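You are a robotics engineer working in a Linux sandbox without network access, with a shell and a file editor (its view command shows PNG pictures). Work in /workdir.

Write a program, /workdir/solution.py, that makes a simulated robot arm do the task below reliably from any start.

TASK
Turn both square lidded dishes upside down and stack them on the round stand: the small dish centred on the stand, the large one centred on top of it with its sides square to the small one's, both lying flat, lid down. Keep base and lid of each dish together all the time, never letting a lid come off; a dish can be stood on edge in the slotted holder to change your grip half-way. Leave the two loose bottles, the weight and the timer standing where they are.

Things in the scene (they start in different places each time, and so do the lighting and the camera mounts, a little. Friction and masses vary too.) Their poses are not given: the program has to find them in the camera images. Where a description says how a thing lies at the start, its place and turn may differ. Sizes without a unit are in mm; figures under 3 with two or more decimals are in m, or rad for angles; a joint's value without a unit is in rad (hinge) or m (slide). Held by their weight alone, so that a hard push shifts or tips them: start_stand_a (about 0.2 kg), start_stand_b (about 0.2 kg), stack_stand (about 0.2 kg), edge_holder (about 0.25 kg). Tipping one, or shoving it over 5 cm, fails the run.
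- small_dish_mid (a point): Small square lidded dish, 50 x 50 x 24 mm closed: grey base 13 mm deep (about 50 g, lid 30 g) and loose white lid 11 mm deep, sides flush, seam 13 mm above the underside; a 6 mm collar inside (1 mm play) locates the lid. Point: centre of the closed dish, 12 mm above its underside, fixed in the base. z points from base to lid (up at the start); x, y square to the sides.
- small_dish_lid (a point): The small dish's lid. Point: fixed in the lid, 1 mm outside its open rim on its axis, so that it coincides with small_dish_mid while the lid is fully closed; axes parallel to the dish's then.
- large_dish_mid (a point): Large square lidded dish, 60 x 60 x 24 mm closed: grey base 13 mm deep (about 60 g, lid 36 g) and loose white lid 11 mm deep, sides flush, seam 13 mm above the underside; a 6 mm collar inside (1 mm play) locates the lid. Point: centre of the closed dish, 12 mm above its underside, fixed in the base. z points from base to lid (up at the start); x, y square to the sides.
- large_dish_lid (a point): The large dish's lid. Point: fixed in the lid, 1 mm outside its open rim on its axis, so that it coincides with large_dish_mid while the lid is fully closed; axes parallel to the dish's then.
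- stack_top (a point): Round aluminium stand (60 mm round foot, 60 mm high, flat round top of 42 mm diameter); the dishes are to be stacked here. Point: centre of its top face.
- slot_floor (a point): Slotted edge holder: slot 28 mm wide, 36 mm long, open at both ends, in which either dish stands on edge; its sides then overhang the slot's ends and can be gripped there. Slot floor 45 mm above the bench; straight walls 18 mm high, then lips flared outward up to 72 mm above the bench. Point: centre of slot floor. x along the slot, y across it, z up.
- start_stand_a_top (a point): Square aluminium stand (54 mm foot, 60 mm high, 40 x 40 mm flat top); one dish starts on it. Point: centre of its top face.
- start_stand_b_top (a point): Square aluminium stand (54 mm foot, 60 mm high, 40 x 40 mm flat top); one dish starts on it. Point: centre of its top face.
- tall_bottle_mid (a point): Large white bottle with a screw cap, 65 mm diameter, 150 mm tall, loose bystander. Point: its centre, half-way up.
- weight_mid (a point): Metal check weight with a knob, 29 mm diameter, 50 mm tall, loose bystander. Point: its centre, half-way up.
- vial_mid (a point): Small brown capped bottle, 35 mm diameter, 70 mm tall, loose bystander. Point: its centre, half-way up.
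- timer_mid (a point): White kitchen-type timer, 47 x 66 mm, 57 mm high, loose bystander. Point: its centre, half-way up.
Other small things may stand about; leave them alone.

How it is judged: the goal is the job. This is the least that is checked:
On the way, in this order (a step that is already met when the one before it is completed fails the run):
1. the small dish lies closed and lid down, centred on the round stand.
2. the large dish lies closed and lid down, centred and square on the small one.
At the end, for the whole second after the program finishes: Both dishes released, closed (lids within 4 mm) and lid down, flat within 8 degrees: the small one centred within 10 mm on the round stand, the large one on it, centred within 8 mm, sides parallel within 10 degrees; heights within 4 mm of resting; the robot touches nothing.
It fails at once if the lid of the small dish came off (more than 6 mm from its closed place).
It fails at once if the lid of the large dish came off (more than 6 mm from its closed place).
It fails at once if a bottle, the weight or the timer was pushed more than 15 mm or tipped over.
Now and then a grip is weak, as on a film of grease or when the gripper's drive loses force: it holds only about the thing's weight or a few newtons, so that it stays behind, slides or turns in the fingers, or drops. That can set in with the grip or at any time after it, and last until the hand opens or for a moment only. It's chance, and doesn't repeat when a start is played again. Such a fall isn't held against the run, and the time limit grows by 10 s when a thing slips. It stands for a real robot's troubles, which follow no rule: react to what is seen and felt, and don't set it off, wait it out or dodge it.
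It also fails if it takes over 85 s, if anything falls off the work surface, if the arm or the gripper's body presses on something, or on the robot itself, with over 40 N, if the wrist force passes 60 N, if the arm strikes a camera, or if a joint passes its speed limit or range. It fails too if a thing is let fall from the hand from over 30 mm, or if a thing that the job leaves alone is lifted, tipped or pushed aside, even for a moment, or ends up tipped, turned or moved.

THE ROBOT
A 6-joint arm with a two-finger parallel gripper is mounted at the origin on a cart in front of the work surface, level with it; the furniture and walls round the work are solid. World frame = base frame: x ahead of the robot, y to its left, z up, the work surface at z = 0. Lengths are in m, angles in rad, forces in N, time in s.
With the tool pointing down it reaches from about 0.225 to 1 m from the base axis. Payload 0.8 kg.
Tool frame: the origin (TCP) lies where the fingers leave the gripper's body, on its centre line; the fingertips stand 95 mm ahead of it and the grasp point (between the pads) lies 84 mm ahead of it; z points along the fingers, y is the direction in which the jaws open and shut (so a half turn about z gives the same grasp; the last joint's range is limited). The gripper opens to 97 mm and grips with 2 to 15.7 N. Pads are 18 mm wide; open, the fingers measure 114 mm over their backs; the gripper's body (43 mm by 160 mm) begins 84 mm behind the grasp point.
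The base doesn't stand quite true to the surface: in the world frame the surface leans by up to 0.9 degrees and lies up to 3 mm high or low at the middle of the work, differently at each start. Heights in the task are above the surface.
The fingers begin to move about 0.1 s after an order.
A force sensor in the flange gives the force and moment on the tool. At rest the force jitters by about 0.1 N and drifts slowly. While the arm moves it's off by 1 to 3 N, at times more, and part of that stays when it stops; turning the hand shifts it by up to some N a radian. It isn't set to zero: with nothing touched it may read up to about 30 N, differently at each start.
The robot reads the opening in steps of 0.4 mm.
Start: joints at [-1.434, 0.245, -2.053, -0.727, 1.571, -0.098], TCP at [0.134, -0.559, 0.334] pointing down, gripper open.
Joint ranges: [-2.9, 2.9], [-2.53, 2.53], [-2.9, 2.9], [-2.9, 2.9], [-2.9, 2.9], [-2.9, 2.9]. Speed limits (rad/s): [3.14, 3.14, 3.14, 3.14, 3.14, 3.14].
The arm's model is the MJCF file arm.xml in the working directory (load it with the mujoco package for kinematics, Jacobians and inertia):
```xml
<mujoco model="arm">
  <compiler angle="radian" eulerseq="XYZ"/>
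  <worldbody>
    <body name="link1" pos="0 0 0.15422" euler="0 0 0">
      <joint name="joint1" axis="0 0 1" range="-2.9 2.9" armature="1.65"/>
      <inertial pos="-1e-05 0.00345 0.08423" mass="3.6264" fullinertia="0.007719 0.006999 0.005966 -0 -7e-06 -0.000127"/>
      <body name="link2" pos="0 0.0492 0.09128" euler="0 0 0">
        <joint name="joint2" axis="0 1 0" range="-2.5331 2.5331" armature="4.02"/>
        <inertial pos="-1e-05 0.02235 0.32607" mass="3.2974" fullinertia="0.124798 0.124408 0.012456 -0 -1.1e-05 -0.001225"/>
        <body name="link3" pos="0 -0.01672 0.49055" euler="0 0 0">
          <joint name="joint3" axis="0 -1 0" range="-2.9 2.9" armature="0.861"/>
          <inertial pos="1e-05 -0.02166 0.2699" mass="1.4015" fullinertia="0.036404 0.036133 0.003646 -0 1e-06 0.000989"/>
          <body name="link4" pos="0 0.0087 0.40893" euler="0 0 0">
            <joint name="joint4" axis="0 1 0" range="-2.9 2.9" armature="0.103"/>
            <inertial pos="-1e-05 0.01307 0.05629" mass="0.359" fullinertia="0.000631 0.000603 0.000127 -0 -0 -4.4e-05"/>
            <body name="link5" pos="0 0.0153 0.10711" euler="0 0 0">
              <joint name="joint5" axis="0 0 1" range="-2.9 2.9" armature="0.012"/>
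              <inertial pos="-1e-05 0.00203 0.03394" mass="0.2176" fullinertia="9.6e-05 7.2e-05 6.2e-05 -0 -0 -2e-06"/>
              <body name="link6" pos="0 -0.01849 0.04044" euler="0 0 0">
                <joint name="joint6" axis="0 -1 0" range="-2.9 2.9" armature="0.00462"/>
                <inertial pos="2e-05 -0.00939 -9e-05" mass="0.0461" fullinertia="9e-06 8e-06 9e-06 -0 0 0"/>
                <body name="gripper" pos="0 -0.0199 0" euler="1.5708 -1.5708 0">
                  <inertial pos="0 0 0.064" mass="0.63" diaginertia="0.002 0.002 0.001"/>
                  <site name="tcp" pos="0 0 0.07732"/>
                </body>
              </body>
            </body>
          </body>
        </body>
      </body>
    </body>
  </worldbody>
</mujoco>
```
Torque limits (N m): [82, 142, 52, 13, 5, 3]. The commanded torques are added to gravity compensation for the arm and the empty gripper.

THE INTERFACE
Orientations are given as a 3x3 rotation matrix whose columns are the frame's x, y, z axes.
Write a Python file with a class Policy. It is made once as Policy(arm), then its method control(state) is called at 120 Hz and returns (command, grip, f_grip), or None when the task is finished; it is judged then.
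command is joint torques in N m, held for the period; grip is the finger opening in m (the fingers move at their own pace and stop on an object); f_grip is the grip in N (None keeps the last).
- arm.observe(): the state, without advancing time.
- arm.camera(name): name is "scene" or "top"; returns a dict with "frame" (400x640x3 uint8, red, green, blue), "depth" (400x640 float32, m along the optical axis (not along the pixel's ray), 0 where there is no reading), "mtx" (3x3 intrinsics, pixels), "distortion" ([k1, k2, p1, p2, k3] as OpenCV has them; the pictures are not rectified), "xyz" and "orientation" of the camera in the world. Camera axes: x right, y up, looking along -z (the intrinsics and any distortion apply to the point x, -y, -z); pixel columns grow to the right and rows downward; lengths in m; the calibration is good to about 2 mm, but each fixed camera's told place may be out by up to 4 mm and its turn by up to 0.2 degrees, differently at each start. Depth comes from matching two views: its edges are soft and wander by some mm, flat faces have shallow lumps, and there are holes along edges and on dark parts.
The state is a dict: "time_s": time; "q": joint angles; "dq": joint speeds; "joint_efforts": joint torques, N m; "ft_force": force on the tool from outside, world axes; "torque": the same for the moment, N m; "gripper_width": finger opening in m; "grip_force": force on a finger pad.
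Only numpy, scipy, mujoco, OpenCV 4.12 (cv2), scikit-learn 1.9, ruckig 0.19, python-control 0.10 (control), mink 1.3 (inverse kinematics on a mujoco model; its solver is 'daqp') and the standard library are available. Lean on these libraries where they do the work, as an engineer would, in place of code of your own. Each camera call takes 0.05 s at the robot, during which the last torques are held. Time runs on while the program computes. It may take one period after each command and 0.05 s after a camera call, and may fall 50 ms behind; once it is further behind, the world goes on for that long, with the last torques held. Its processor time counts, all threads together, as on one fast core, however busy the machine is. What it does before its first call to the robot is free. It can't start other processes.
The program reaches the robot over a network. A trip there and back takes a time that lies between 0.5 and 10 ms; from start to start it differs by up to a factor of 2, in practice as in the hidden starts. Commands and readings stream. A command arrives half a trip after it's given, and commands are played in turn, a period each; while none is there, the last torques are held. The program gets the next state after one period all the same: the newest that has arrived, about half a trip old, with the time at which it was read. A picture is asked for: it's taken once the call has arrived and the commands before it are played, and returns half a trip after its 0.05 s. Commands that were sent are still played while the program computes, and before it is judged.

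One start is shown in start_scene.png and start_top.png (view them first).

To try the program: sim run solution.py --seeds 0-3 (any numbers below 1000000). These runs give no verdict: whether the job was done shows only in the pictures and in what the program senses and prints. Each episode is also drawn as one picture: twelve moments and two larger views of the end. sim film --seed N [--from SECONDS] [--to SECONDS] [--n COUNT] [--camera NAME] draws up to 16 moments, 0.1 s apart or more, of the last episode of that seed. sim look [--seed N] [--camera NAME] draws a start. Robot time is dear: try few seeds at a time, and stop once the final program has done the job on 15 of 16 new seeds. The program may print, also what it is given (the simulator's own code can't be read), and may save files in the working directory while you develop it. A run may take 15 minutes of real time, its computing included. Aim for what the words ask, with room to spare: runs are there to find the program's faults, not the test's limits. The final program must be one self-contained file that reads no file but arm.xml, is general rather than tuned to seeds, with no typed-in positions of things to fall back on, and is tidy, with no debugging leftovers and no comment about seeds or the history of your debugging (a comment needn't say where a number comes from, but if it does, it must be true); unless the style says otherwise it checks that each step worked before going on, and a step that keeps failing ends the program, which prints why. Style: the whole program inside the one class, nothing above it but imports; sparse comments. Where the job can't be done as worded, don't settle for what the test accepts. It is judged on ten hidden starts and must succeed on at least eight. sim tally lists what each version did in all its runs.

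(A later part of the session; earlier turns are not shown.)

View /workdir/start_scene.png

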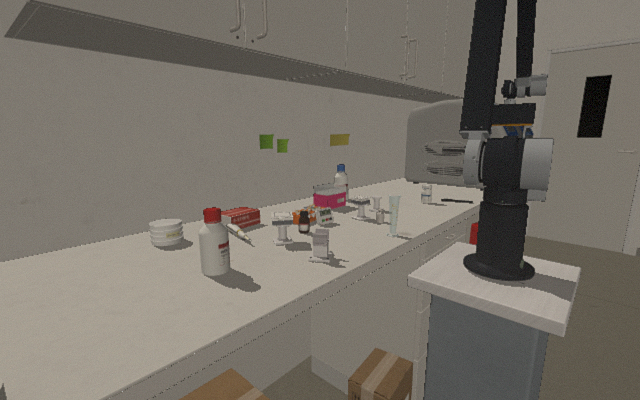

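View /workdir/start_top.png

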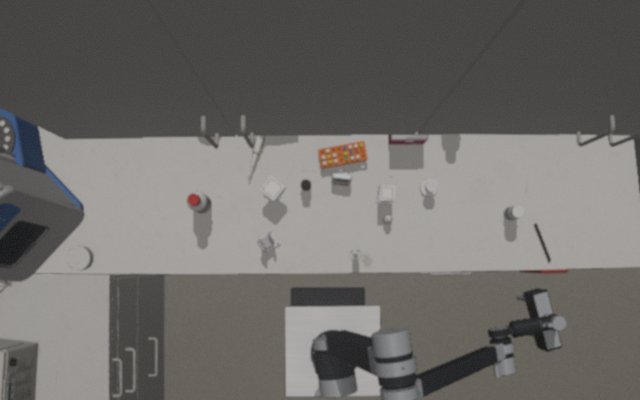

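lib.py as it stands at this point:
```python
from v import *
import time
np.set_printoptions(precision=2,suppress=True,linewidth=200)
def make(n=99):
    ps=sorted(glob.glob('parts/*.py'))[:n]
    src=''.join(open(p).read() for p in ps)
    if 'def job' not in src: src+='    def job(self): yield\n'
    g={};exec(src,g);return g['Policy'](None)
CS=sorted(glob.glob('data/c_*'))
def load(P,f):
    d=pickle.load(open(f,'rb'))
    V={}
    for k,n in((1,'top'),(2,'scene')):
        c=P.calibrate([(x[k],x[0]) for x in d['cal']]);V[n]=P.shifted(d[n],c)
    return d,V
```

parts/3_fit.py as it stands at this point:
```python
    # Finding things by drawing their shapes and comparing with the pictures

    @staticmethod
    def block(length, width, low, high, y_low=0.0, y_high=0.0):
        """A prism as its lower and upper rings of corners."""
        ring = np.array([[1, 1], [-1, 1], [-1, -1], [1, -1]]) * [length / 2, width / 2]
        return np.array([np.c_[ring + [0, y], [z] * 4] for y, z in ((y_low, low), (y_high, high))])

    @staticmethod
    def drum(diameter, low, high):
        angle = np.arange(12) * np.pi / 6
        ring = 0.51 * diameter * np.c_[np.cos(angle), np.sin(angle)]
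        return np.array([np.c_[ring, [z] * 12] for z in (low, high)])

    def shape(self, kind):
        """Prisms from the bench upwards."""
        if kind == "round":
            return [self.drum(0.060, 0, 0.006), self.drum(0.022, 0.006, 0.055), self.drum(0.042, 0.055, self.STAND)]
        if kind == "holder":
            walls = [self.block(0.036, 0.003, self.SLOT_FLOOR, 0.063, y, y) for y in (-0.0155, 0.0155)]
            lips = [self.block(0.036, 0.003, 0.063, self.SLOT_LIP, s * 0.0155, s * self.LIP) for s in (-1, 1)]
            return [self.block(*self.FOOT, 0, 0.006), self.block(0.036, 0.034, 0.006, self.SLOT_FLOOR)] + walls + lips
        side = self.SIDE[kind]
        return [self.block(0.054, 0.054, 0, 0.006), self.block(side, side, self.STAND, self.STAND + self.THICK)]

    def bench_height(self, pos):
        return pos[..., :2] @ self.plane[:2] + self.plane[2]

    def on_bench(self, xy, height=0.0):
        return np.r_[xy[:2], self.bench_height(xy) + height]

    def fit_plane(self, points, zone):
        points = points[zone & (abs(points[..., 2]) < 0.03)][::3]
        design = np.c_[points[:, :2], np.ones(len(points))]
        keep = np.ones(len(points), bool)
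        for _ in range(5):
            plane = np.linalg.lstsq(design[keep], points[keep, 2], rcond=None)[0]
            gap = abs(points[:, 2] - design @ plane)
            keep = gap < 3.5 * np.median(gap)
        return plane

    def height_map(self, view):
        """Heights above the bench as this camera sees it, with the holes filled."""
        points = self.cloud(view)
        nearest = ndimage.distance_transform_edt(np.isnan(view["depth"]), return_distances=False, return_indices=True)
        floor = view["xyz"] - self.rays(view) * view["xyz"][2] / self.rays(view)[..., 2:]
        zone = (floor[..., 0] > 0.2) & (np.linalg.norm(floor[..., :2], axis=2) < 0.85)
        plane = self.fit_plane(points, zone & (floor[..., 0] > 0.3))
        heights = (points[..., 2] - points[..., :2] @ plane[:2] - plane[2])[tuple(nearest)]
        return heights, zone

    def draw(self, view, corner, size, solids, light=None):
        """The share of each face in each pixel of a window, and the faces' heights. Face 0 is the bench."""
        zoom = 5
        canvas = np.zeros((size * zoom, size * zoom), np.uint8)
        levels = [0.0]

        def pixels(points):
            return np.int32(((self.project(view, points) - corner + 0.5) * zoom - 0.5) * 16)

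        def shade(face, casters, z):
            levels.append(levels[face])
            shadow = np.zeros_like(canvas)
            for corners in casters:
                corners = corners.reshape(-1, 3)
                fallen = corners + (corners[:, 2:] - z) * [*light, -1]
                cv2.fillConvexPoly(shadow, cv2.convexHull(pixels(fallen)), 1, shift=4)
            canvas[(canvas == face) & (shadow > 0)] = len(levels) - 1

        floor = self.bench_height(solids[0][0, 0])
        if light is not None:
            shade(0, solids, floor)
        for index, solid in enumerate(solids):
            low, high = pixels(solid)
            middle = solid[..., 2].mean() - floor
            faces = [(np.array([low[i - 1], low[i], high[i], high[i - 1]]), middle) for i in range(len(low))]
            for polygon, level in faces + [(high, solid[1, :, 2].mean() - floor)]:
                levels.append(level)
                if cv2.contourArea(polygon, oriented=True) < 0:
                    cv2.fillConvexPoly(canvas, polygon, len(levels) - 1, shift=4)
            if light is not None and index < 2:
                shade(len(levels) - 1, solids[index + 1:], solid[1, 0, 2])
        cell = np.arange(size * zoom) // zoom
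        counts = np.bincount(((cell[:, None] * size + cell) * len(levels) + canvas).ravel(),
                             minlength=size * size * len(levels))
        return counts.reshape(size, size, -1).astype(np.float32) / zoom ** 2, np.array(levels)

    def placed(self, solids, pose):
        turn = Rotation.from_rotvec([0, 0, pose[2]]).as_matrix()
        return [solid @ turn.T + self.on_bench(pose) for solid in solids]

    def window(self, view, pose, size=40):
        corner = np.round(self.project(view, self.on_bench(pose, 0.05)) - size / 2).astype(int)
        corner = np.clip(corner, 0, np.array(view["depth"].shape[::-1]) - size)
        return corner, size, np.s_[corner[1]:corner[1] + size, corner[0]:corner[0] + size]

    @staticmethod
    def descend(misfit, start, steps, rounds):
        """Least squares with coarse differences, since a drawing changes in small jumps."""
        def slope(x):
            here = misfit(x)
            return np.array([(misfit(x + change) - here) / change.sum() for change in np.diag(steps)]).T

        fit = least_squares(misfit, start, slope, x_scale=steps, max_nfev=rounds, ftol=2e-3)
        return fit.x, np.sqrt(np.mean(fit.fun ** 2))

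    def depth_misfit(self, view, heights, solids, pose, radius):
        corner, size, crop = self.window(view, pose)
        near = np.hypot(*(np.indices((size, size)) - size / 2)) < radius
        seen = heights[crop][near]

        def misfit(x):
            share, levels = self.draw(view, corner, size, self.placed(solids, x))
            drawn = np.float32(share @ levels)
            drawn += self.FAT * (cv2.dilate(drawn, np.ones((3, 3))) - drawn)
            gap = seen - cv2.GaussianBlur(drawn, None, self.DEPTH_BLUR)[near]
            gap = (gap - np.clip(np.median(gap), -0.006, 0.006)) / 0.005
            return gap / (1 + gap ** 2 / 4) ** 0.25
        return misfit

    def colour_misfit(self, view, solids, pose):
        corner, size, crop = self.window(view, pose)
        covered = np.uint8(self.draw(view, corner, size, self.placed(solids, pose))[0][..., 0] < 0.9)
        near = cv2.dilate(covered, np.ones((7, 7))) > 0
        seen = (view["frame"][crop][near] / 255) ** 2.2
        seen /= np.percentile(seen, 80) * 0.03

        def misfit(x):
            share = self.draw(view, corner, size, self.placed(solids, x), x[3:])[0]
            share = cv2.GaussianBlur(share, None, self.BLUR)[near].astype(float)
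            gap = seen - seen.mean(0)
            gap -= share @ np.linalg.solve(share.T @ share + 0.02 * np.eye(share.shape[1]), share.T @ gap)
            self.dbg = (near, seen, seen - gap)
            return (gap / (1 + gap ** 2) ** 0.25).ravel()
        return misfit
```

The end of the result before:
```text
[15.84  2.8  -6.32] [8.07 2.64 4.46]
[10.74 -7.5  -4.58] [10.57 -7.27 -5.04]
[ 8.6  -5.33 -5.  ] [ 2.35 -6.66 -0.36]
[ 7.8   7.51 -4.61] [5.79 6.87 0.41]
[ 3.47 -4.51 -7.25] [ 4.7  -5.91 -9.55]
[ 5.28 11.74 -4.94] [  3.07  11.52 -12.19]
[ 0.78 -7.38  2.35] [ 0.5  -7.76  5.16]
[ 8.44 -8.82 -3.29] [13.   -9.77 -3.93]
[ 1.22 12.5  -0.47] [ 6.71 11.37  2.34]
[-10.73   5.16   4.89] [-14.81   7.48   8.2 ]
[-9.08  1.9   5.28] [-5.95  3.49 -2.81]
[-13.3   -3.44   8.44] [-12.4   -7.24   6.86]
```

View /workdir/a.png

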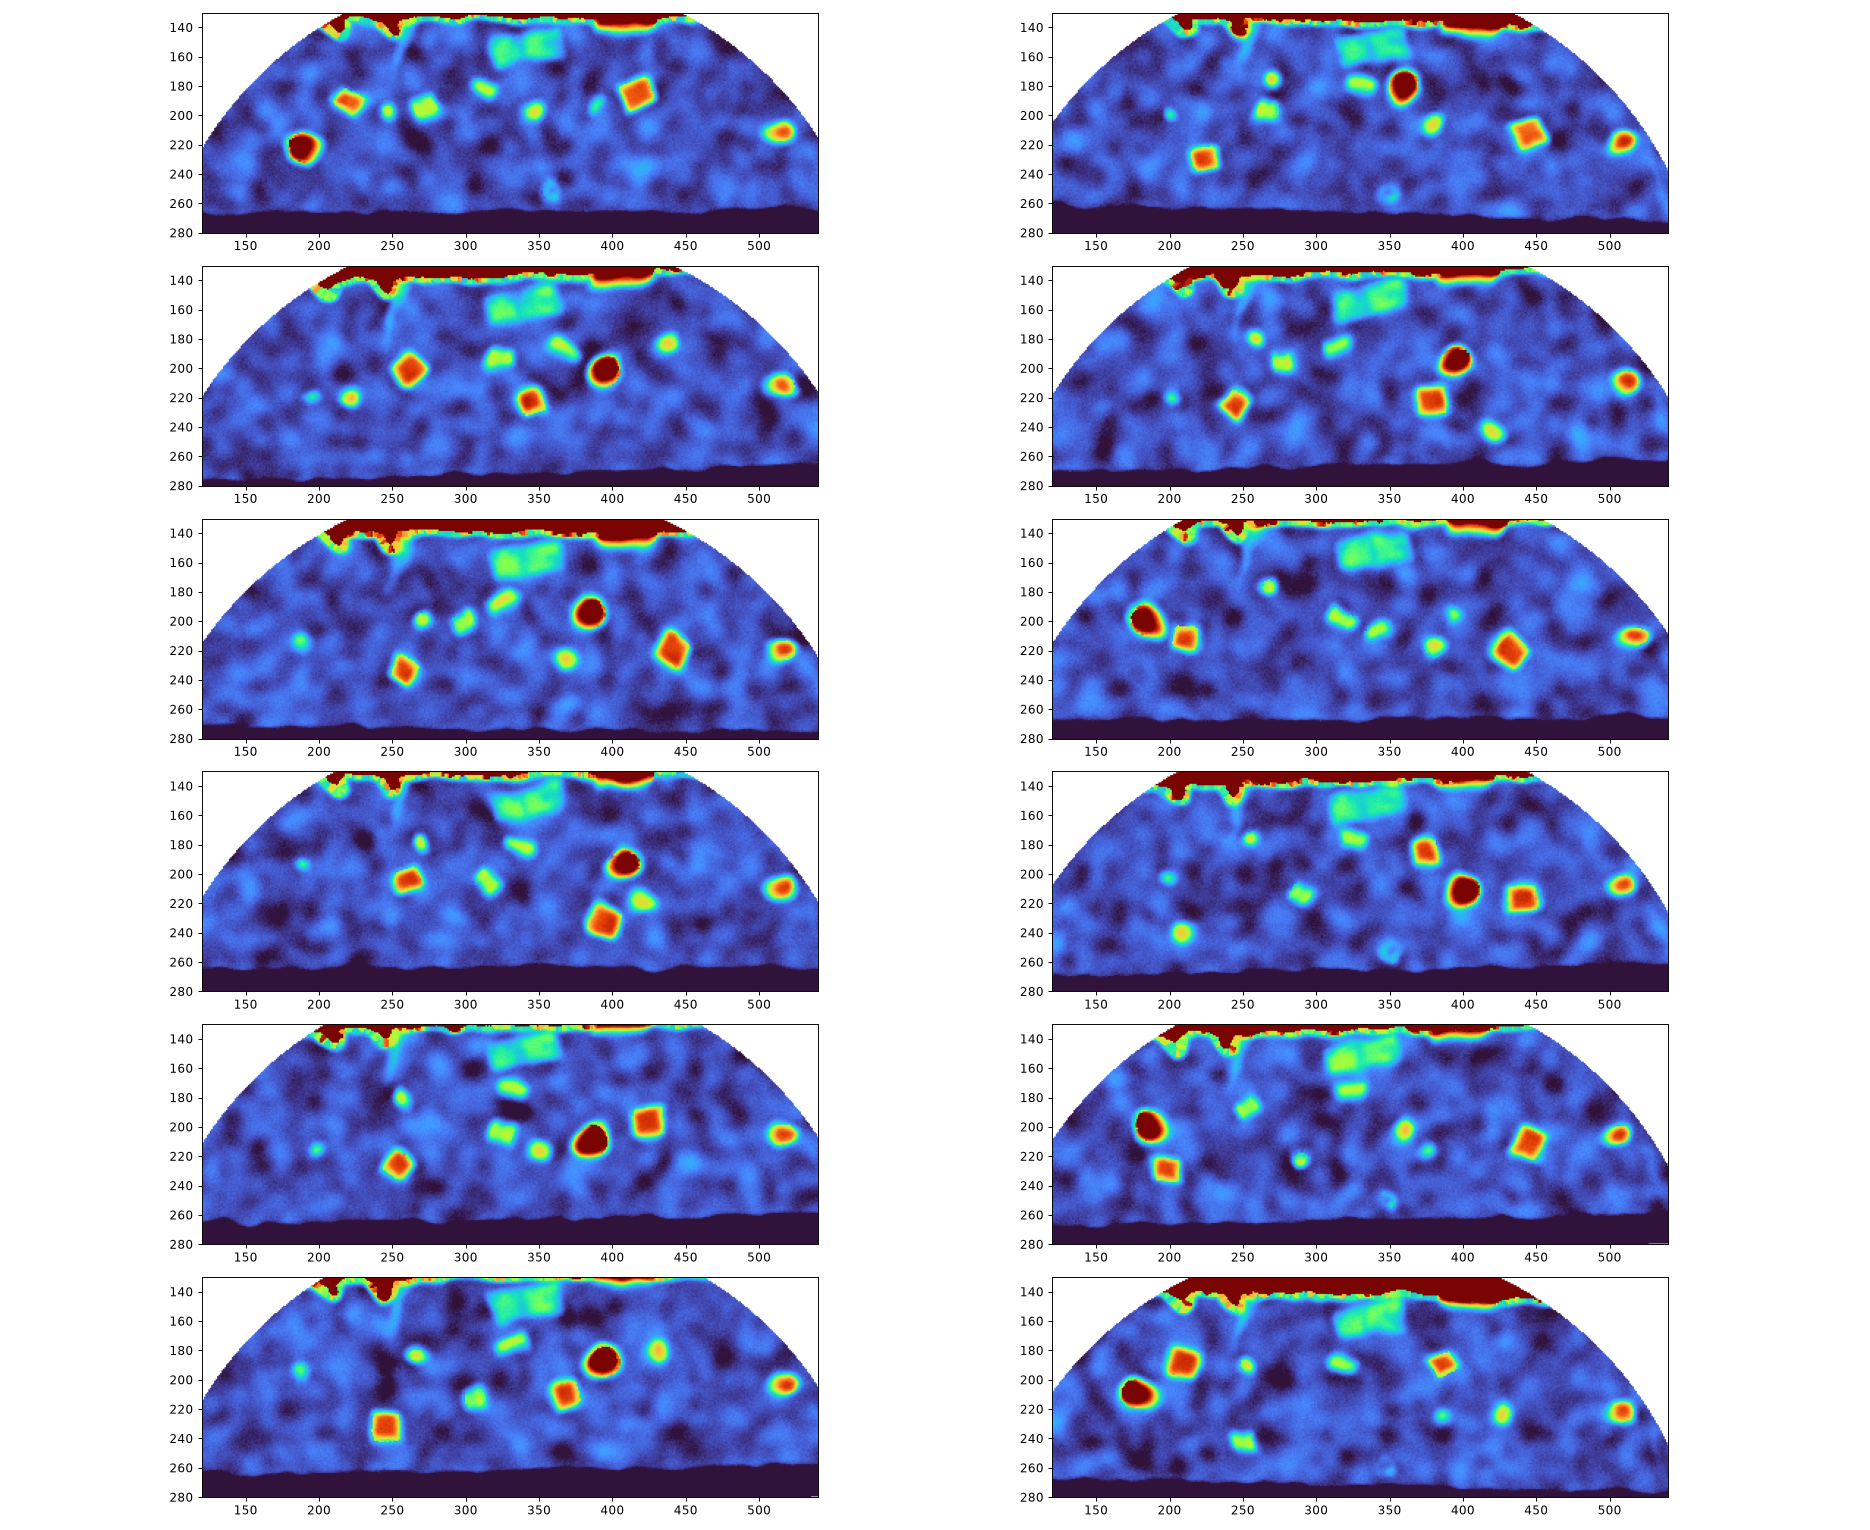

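```bash
cd /workdir; cat >> parts/3_fit.py <<'E'
    def blobs(self, view, heights, zone):
        """Separate things on the bench, as (place, height, area at half height, brightness, colourfulness)."""
        smooth = cv2.GaussianBlur(heights, None, 1.0)
        peaks = zone & (smooth == cv2.dilate(smooth, np.ones((15, 15)))) & (smooth > 0.018) & (smooth < 0.11)
        rays, frame, found = self.rays(view), view["frame"], []
        white = np.median(frame[zone & (abs(smooth) < 0.01)], axis=0)
        for row, col in np.argwhere(peaks):
            crop = np.s_[max(row - 22, 0):row + 23, max(col - 22, 0):col + 23]
            labels = ndimage.label(smooth[crop] > 0.6 * smooth[row, col])[0]
            mask = labels == labels[min(row, 22), min(col, 22)]
            top = np.percentile(smooth[crop][mask], 90)
            ray = rays[crop][mask].mean(0)
            depth = (top - view["xyz"][2]) / ray[2]
            place = (view["xyz"] + ray * depth)[:2]
            tint = frame[crop][mask] / white
            if top < 0.11 and all(np.linalg.norm(place - other[0]) > 0.025 for other in found):
                found.append((place, top, mask.sum() * (depth / view["mtx"][0, 0]) ** 2,
                              np.median(tint), np.ptp(tint, axis=1).mean()))
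        return found

E
cat > t2.py <<'E'
from lib import *
P=make(4)
fig,a=plt.subplots(12,12,figsize=(22,22))
for r,f in enumerate(CS):
    d,V=load(P,f);pts=P.cloud(V['scene']);P.plane=P.fit_plane(pts,(pts[...,0]>.3)&(pts[...,0]<.7)&(abs(pts[...,1])<.6))
    h,zone=P.height_map(V['top']);B=sorted(P.blobs(V['top'],h,zone),key=lambda b:-b[1])
    for ax,b in zip(a[r],B):
        c,s,crop=P.window(V['top'],b[0],36);im=V['top']['frame'][crop];w=np.median(im.reshape(-1,3),0)
        ax.imshow(((im/w-1)*2.2+.7).clip(0,1));ax.set_title('%.0f %.0f %.2f %.2f'%(b[1]*1e3,b[2]**.5*1e3,b[3],b[4]),fontsize=13)
    for ax in a[r]:ax.axis('off')
plt.tight_layout();plt.savefig('a.png',dpi=88)
E
python t2.py
```

View /workdir/a.png

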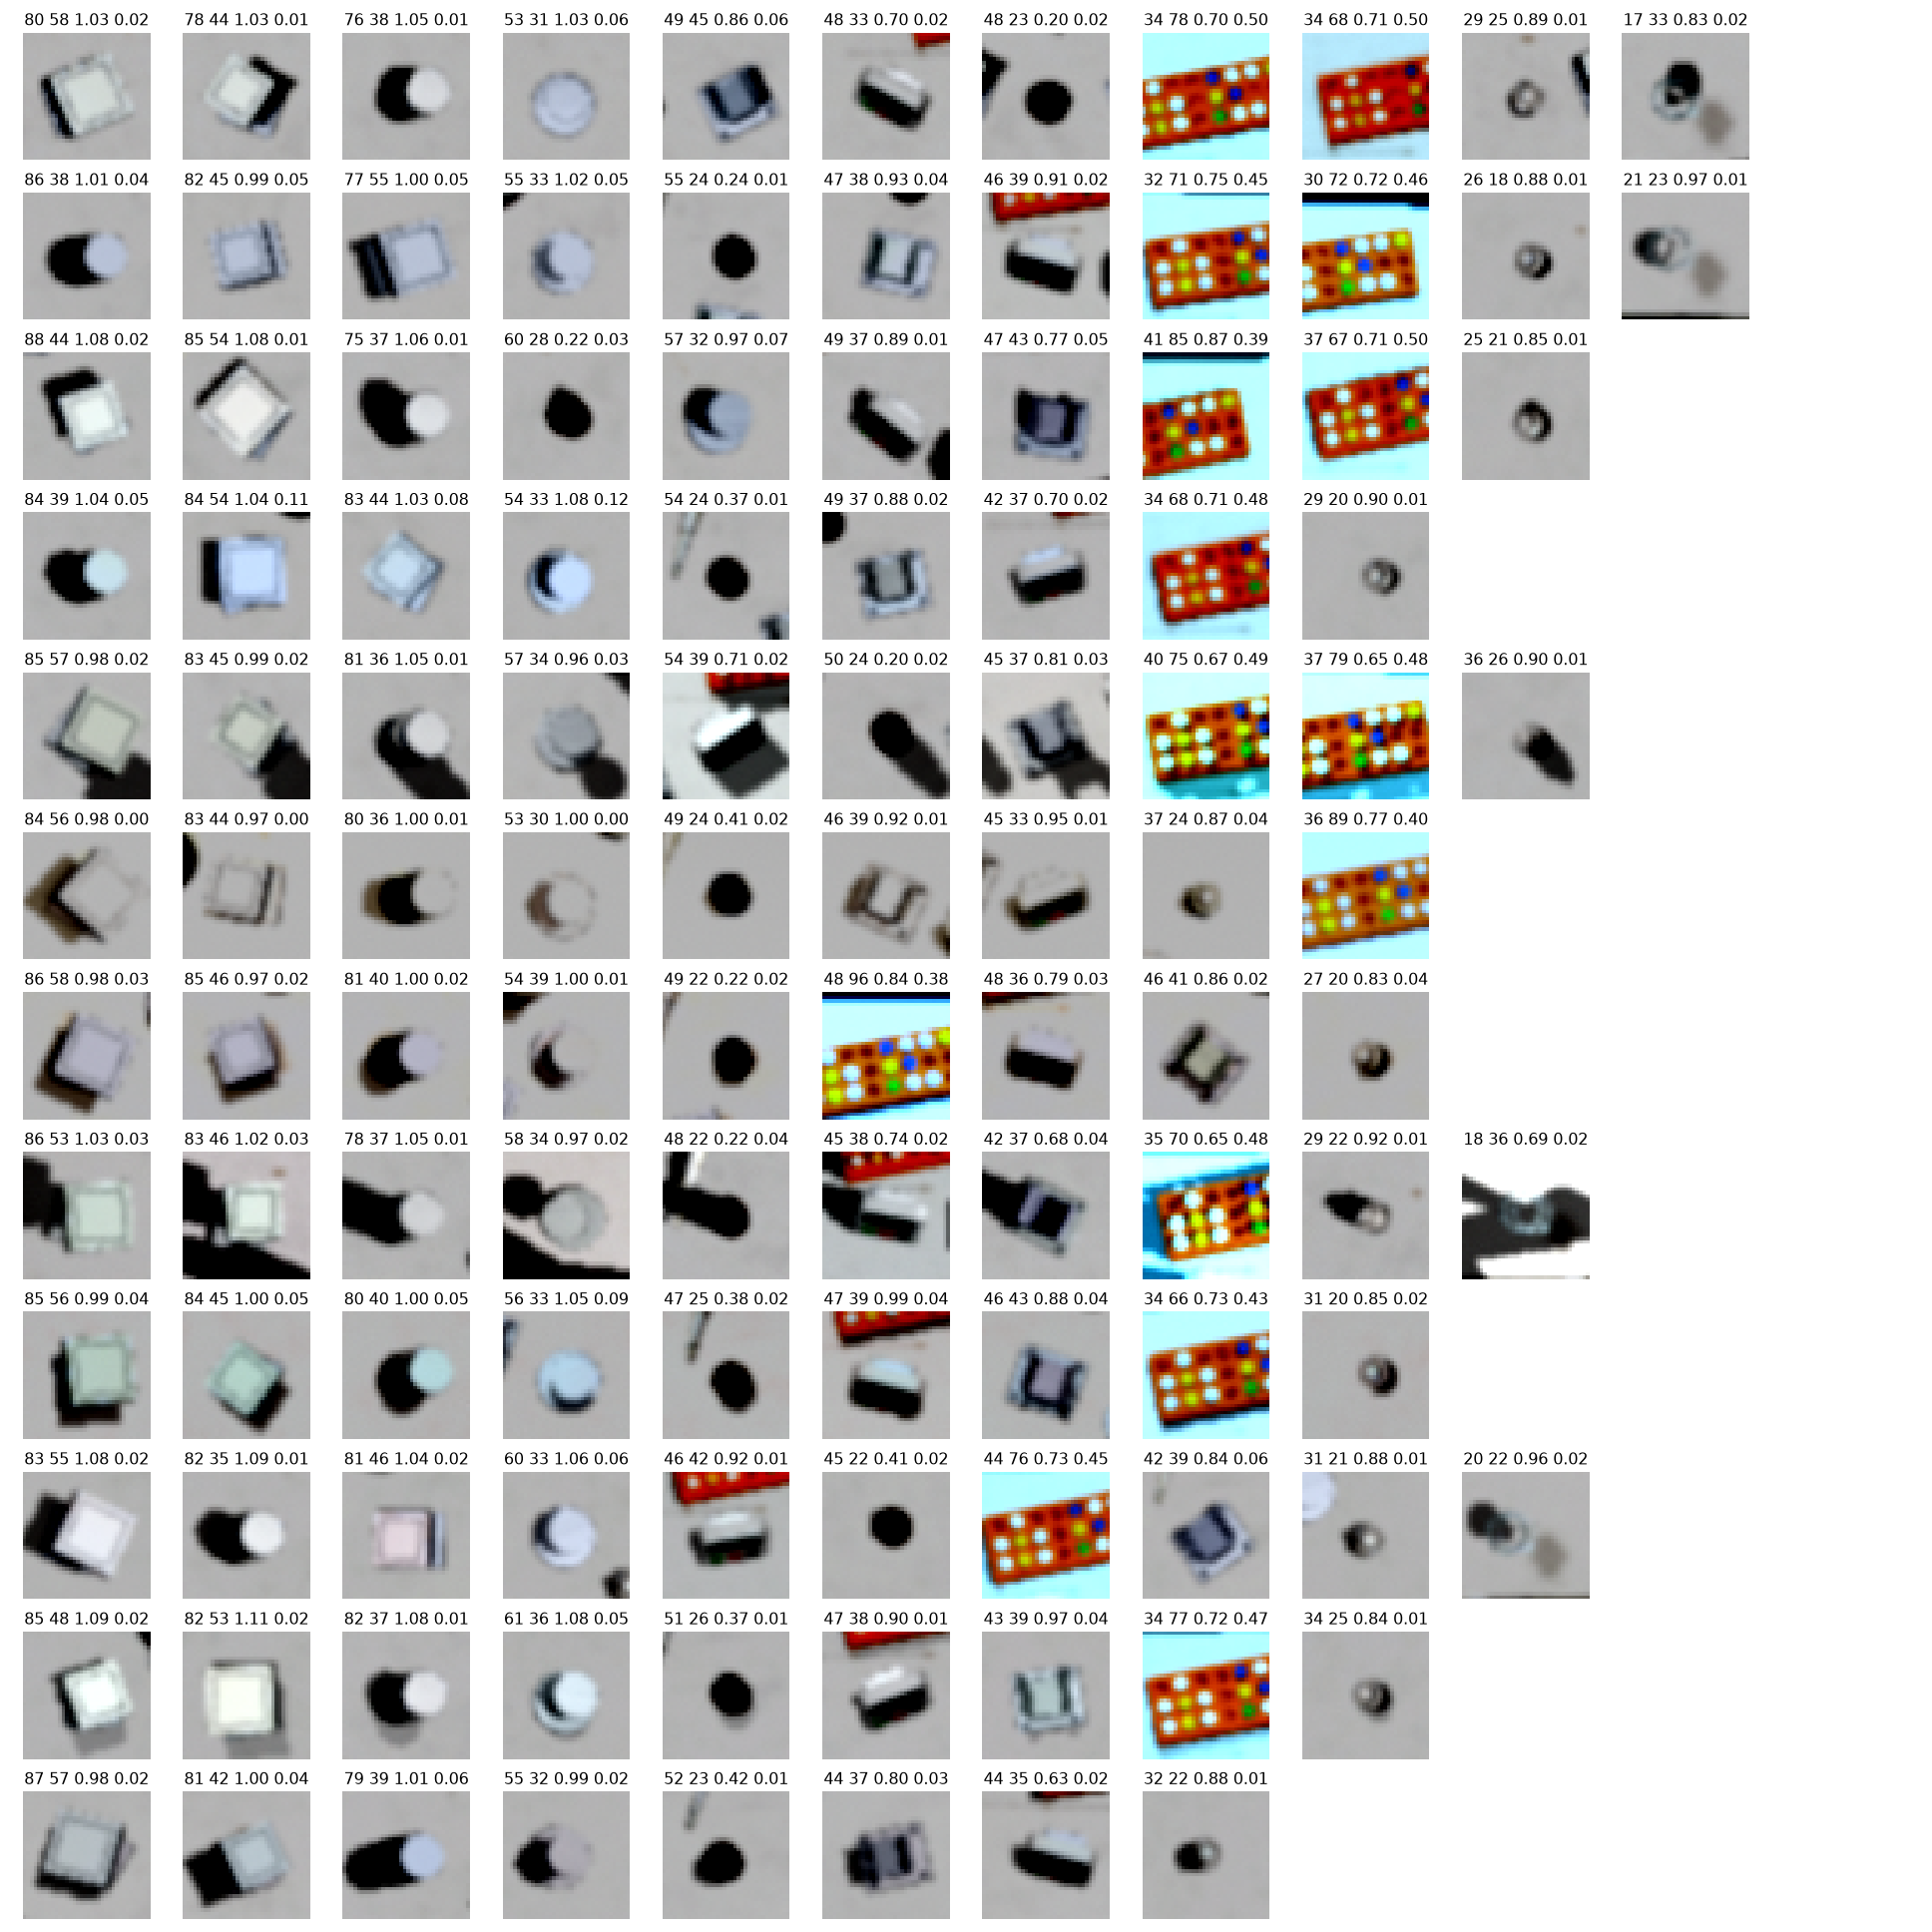

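```bash
cd /workdir; python - <<'E'
s=open('parts/3_fit.py').read()
a=s.index("    def depth_misfit");b=s.index("    def colour_misfit")
s=s[:a]+s[b:]
s=s.replace('''        return [self.block(0.054, 0.054, 0, 0.006), self.block(side, side, self.STAND, self.STAND + self.THICK)]''','''        top = self.STAND + self.THICK
        groove = [self.block(side - inset, side - inset, top, top) for inset in self.INSET]
        return [self.block(0.054, 0.054, 0, 0.006), self.block(side, side, self.STAND, top - 0.011),
                self.block(side, side, top - 0.011, top)] + groove''')
a=s.index("    def draw");b=s.index("    def placed")
s=s[:a]+'''    def draw(self, view, corner, size, solids, light):
        """The share that each face or shadow has in each pixel of a window. The bench comes first."""
        zoom = 5
        canvas = np.zeros((size * zoom, size * zoom), np.uint8)
        labels = itertools.count(1)
        corners = np.vstack([solid.reshape(-1, 3) for solid in solids])
        cuts = np.cumsum([solid.size // 3 for solid in solids])[:-1]

        def pixels(points):
            return np.split(np.int32(((self.project(view, points) - corner + 0.5) * zoom - 0.5) * 16), cuts)

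        def shade(face, first_caster, z):
            shadow = np.zeros_like(canvas)
            for outline in pixels(corners + (corners[:, 2:] - z) * [*light, -1])[first_caster:]:
                cv2.fillConvexPoly(shadow, cv2.convexHull(outline), 1, shift=4)
            canvas[(canvas == face) & (shadow > 0)] = next(labels)

        shade(0, 0, corners[0, 2])
        for index, outline in enumerate(pixels(corners)):
            low, high = outline.reshape(2, -1, 2)
            sides = np.stack([low, np.roll(low, -1, 0), np.roll(high, -1, 0), high], 1)
            for polygon, label in zip([*sides, high], labels):
                if cv2.contourArea(polygon, oriented=True) < 0:
                    cv2.fillConvexPoly(canvas, polygon, label, shift=4)
            if index < 2:
                shade(label, index + 1, solids[index][1, 0, 2])
        cell = np.arange(size * zoom) // zoom
        faces = next(labels)
        counts = np.bincount(((cell[:, None] * size + cell) * faces + canvas).ravel(), minlength=size * size * faces)
        return counts.reshape(size, size, -1)[..., counts.reshape(-1, faces).any(0)].astype(np.float32) / zoom ** 2

'''+s[b:]
a=s.index("    def colour_misfit");b=s.index("    def blobs")
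s=s[:a]+'''    def colour_misfit(self, view, kind, place):
        """What is left of the picture round a place when a shape's faces take their best colours."""
        solids = self.shape(kind)
        corner, size, crop = self.window(view, place, 36)
        near = np.hypot(*(np.indices((size, size)) - size / 2)) < (17 if kind == "large" else 15)
        seen = (view["frame"][crop][near] / 255) ** 2.2
        seen = (seen - seen.mean(0)) / (np.percentile(seen, 80) * 0.02)

        def misfit(x):
            share = self.draw(view, corner, size, self.placed(solids, x), x[3:])
            share = cv2.GaussianBlur(share, (7, 7), self.BLUR)[near].astype(float)
            weight = np.ones((len(seen), 1))
            for _ in range(2):
                weighted = (share * weight).T
                gap = seen - share @ np.linalg.solve(weighted @ share + 0.01 * np.eye(len(weighted)), weighted @ seen)
                weight = (1 + (gap ** 2).mean(1, keepdims=True)) ** -0.5
            self.dbg = (near, seen, seen - gap)
            power = (gap ** 2).mean(1, keepdims=True) + 1e-9
            return (gap * np.sqrt(np.log1p(power) / power)).ravel()
        return misfit

'''+s[b:]
open('parts/3_fit.py','w').write(s)
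E
cat > t3.py <<'E'
from lib import *
import itertools
from multiprocessing import Pool
P=make(4);P.BLUR=1.0;P.LIP=.0205;P.FOOT=(.052,.058);P.INSET=(.012,.016)
ID=[(0,1,3,4),(2,1,3,5),(1,0,4,6),(1,2,3,5),(0,1,3,6),(0,1,3,5),(0,1,3,7),(0,1,3,6),(0,1,3,6),(0,2,3,7),(1,0,3,6),(0,1,3,5)]
K=('large','small','round','holder');ST=np.array([7e-4,7e-4,.025,.02,.02])
def work(r):
    d,V=load(P,CS[r]);pts=P.cloud(V['scene']);P.plane=P.fit_plane(pts,(pts[...,0]>.3)&(pts[...,0]<.7)&(abs(pts[...,1])<.6))
    h,zone=P.height_map(V['top']);B=sorted(P.blobs(V['top'],h,zone),key=lambda b:-b[1])
    m=P.colour_misfit(V['top'],'round',B[ID[r][2]][0]);m2=P.colour_misfit(V['top'],'large',B[ID[r][0]][0]);g=np.arange(-.9,.91,.15)
    light=min(itertools.product(g,g),key=lambda l:(m(np.r_[B[ID[r][2]][0],0,l])**2).sum());out=[];txt=''
    for k,i in zip(K,ID[r]):
        m=P.colour_misfit(V['top'],k,B[i][0]);t=time.time()
        fs=[P.descend(m,np.r_[B[i][0],y,light],ST,15) for y in np.arange(0,{'round':.1,'holder':3.1}.get(k,1.5),np.pi/8)]
        x,c=min(fs,key=lambda f:f[1]);m(x);out.append((x,P.dbg))
        txt+='%d %6s off %s yaw %.1f light %s/%s costs %s t %.2f\n'%(r,k,(x[:2]-B[i][0])*1e3,np.degrees(x[2]),x[3:],np.array(light),np.array([f[1] for f in fs]),(time.time()-t)/len(fs))
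    return out,txt,P.plane
if __name__=='__main__':
    R=Pool(4).map(work,range(12));pickle.dump(R,open('data/fits.pkl','wb'))
    fig,a=plt.subplots(12,12,figsize=(20,20))
    for r,(out,txt,_) in enumerate(R):
        print(txt,end='')
        for j,(x,(near,seen,mod)) in enumerate(out):
            for k,v in enumerate((seen,mod,2*(seen-mod))):
                im=np.zeros(near.shape+(3,));im[near]=v;a[r,3*j+k].imshow((im/30+.55).clip(0,1));a[r,3*j+k].axis('off')
    plt.tight_layout(pad=.1);plt.savefig('a.png',dpi=90)
E
OMP_NUM_THREADS=1 python t3.py
```

View /workdir/a.png

```text
0  large off [-0.21  2.22] yaw 21.8 light [ 0.13 -0.13]/[-0.15  0.15] costs [0.83 0.83 1.15 1.19] t 0.06
0  small off [2.81 0.98] yaw 68.7 light [-0.12  0.05]/[-0.15  0.15] costs [1.4  1.4  1.35 1.28] t 0.04
0  round off [0.45 0.26] yaw -1.0 light [-0.14  0.13]/[-0.15  0.15] costs [0.75] t 0.02
0 holder off [ 2.92 -3.52] yaw 20.8 light [-0.26  0.12]/[-0.15  0.15] costs [1.09 1.14 1.29 1.38 1.31 1.28 1.39 1.38] t 0.10
1  large off [-1.03  1.03] yaw 18.0 light [0.03 0.07]/[0.   0.45] costs [0.71 0.72 1.27 1.18] t 0.09
1  small off [1.39 2.15] yaw 16.9 light [0.27 0.1 ]/[0.   0.45] costs [0.72 0.7  1.12 0.81] t 0.07
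1  round off [ 0.01 -0.  ] yaw -0.0 light [0.   0.45]/[0.   0.45] costs [0.71] t 0.02
1 holder off [ 1.04 -3.44] yaw 169.6 light [0.16 1.07]/[0.   0.45] costs [1.2  1.36 1.37 1.17 1.3  1.4  1.37 0.92] t 0.05
2  large off [2.56 0.65] yaw 46.8 light [0.28 0.17]/[0.3  0.15] costs [1.31 0.94 0.77 1.03] t 0.07
2  small off [ 0.04 -3.45] yaw 16.2 light [0.27 0.14]/[0.3  0.15] costs [0.77 0.82 1.32 1.38] t 0.08
2  round off [ 2.9  -2.07] yaw 1.4 light [0.26 0.17]/[0.3  0.15] costs [0.67] t 0.06
2 holder off [-0.31 -2.66] yaw 173.0 light [0.33 0.14]/[0.3  0.15] costs [1.25 1.5  1.59 1.56 1.48 1.61 1.33 1.2 ] t 0.07
3  large off [ 3.34 -0.62] yaw 89.7 light [0.12 0.1 ]/[0.15 0.15] costs [0.91 1.25 1.39 0.89] t 0.06
3  small off [3.99 3.08] yaw 47.7 light [0.17 0.19]/[0.15 0.15] costs [1.04 0.81 0.79 0.88] t 0.07
3  round off [-2.1   0.44] yaw 3.4 light [0.22 0.19]/[0.15 0.15] costs [0.79] t 0.04
3 holder off [1.01 0.12] yaw 8.1 light [0.14 0.21]/[0.15 0.15] costs [0.99 1.02 1.34 1.28 1.18 1.22 1.38 1.05] t 0.06
4  large off [ 3.08 -4.75] yaw 63.9 light [-0.69 -0.62]/[-0.6  -0.75] costs [1.22 1.29 0.79 0.7 ] t 0.07
4  small off [4.81 0.09] yaw 61.9 light [-0.53 -0.6 ]/[-0.6  -0.75] costs [1.03 1.02 0.98 0.87] t 0.07
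4  round off [ 4.71 -2.22] yaw 4.6 light [-0.71 -0.64]/[-0.6  -0.75] costs [0.64] t 0.06
4 holder off [3.25 2.51] yaw 23.5 light [-0.59 -0.63]/[-0.6  -0.75] costs [1.03 1.02 1.14 1.48 1.34 1.27 1.5  1.51] t 0.06
5  large off [ 1.3  -6.41] yaw 47.1 light [0.01 0.21]/[-0.15  0.3 ] costs [1.38 0.71 0.74 1.33] t 0.07
5  small off [6.76 4.5 ] yaw 80.5 light [-0.    0.04]/[-0.15  0.3 ] costs [0.91 0.94 1.21 0.69] t 0.08
5  round off [-4.08 -0.13] yaw 6.9 light [-0.    0.23]/[-0.15  0.3 ] costs [0.55] t 0.07
5 holder off [2.19 0.82] yaw 157.5 light [-0.01  0.22]/[-0.15  0.3 ] costs [1.29 1.34 1.24 1.28 1.45 1.26 0.88 0.88] t 0.07
6  large off [ 0.6  -0.52] yaw 65.8 light [-0.15  0.1 ]/[-0.15  0.15] costs [1.29 1.34 0.61 0.63] t 0.06
6  small off [3.91 1.72] yaw 19.4 light [-0.15  0.12]/[-0.15  0.15] costs [1.25 0.81 1.35 1.23] t 0.06
6  round off [2.9  0.33] yaw 1.2 light [-0.17  0.12]/[-0.15  0.15] costs [0.69] t 0.04
6 holder off [0.17 3.35] yaw 141.7 light [-0.14  0.12]/[-0.15  0.15] costs [1.44 1.26 1.22 1.33 1.5  0.95 0.94 1.06] t 0.08
7  large off [0.96 0.38] yaw 1.2 light [0.42 0.9 ]/[0.45 0.9 ] costs [0.83 1.09 1.12 1.04] t 0.04
7  small off [0.05 0.69] yaw 0.9 light [0.42 0.88]/[0.45 0.9 ] costs [1.58 1.74 1.73 1.6 ] t 0.04
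7  round off [0.87 1.67] yaw 2.3 light [0.4  0.94]/[0.45 0.9 ] costs [1.24] t 0.05
7 holder off [3.37 1.37] yaw 151.3 light [0.41 0.96]/[0.45 0.9 ] costs [1.34 1.48 1.04 1.09 1.38 1.42 0.94 0.98] t 0.06
8  large off [ 1.39 -2.53] yaw 92.7 light [-0.72 -0.08]/[-0.6  -0.15] costs [1.26 1.34 1.5  1.12] t 0.06
8  small off [-2.07  1.54] yaw 52.8 light [-0.16 -0.01]/[-0.6  -0.15] costs [1.23 0.9  0.75 1.15] t 0.06
8  round off [ 0.42 -1.46] yaw -2.0 light [-0.58 -0.11]/[-0.6  -0.15] costs [0.67] t 0.05
8 holder off [-0.4   1.73] yaw 161.8 light [-0.19 -0.06]/[-0.6  -0.15] costs [1.24 1.49 1.28 1.28 1.37 1.   0.91 0.9 ] t 0.07
9  large off [-0.36  1.01] yaw 63.0 light [0.1  0.19]/[0.15 0.15] costs [1.24 1.35 0.56 0.58] t 0.05
9  small off [-2.08  2.61] yaw 2.1 light [0.09 0.18]/[0.15 0.15] costs [0.84 1.04 1.09 0.9 ] t 0.05
9  round off [ 1.7  -0.28] yaw 1.1 light [0.14 0.18]/[0.15 0.15] costs [0.79] t 0.04
9 holder off [-0.09  1.46] yaw 33.7 light [0.11 0.2 ]/[0.15 0.15] costs [0.93 0.95 0.93 1.28 1.29 1.15 1.36 1.3 ] t 0.06
10  large off [-1.31  2.12] yaw 2.0 light [-0.28 -0.01]/[-0.3  -0.15] costs [0.83 0.93 1.26 0.87] t 0.08
10  small off [ 2.83 -1.76] yaw 17.8 light [-0.29 -0.09]/[-0.3  -0.15] costs [1.03 1.13 1.34 1.38] t 0.06
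10  round off [-0.51 -1.63] yaw 0.8 light [-0.25 -0.09]/[-0.3  -0.15] costs [0.84] t 0.04
10 holder off [0.77 0.44] yaw 7.8 light [-0.26 -0.05]/[-0.3  -0.15] costs [0.96 1.   1.32 1.38 1.2  1.21 1.37 0.98] t 0.07
11  large off [2.9  1.53] yaw 78.0 light [-0.05  0.3 ]/[-0.15  0.45] costs [1.21 1.37 0.87 0.8 ] t 0.07
11  small off [-0.98 -1.64] yaw 24.7 light [-0.11  0.29]/[-0.15  0.45] costs [0.99 0.8  1.08 1.1 ] t 0.08
11  round off [0.38 1.26] yaw 1.2 light [-0.08  0.34]/[-0.15  0.45] costs [0.7] t 0.04
11 holder off [ 3.06 -1.73] yaw 14.3 light [-0.1   0.34]/[-0.15  0.45] costs [1.02 1.08 1.4  1.46 1.32 1.35 1.44 1.38] t 0.07
```

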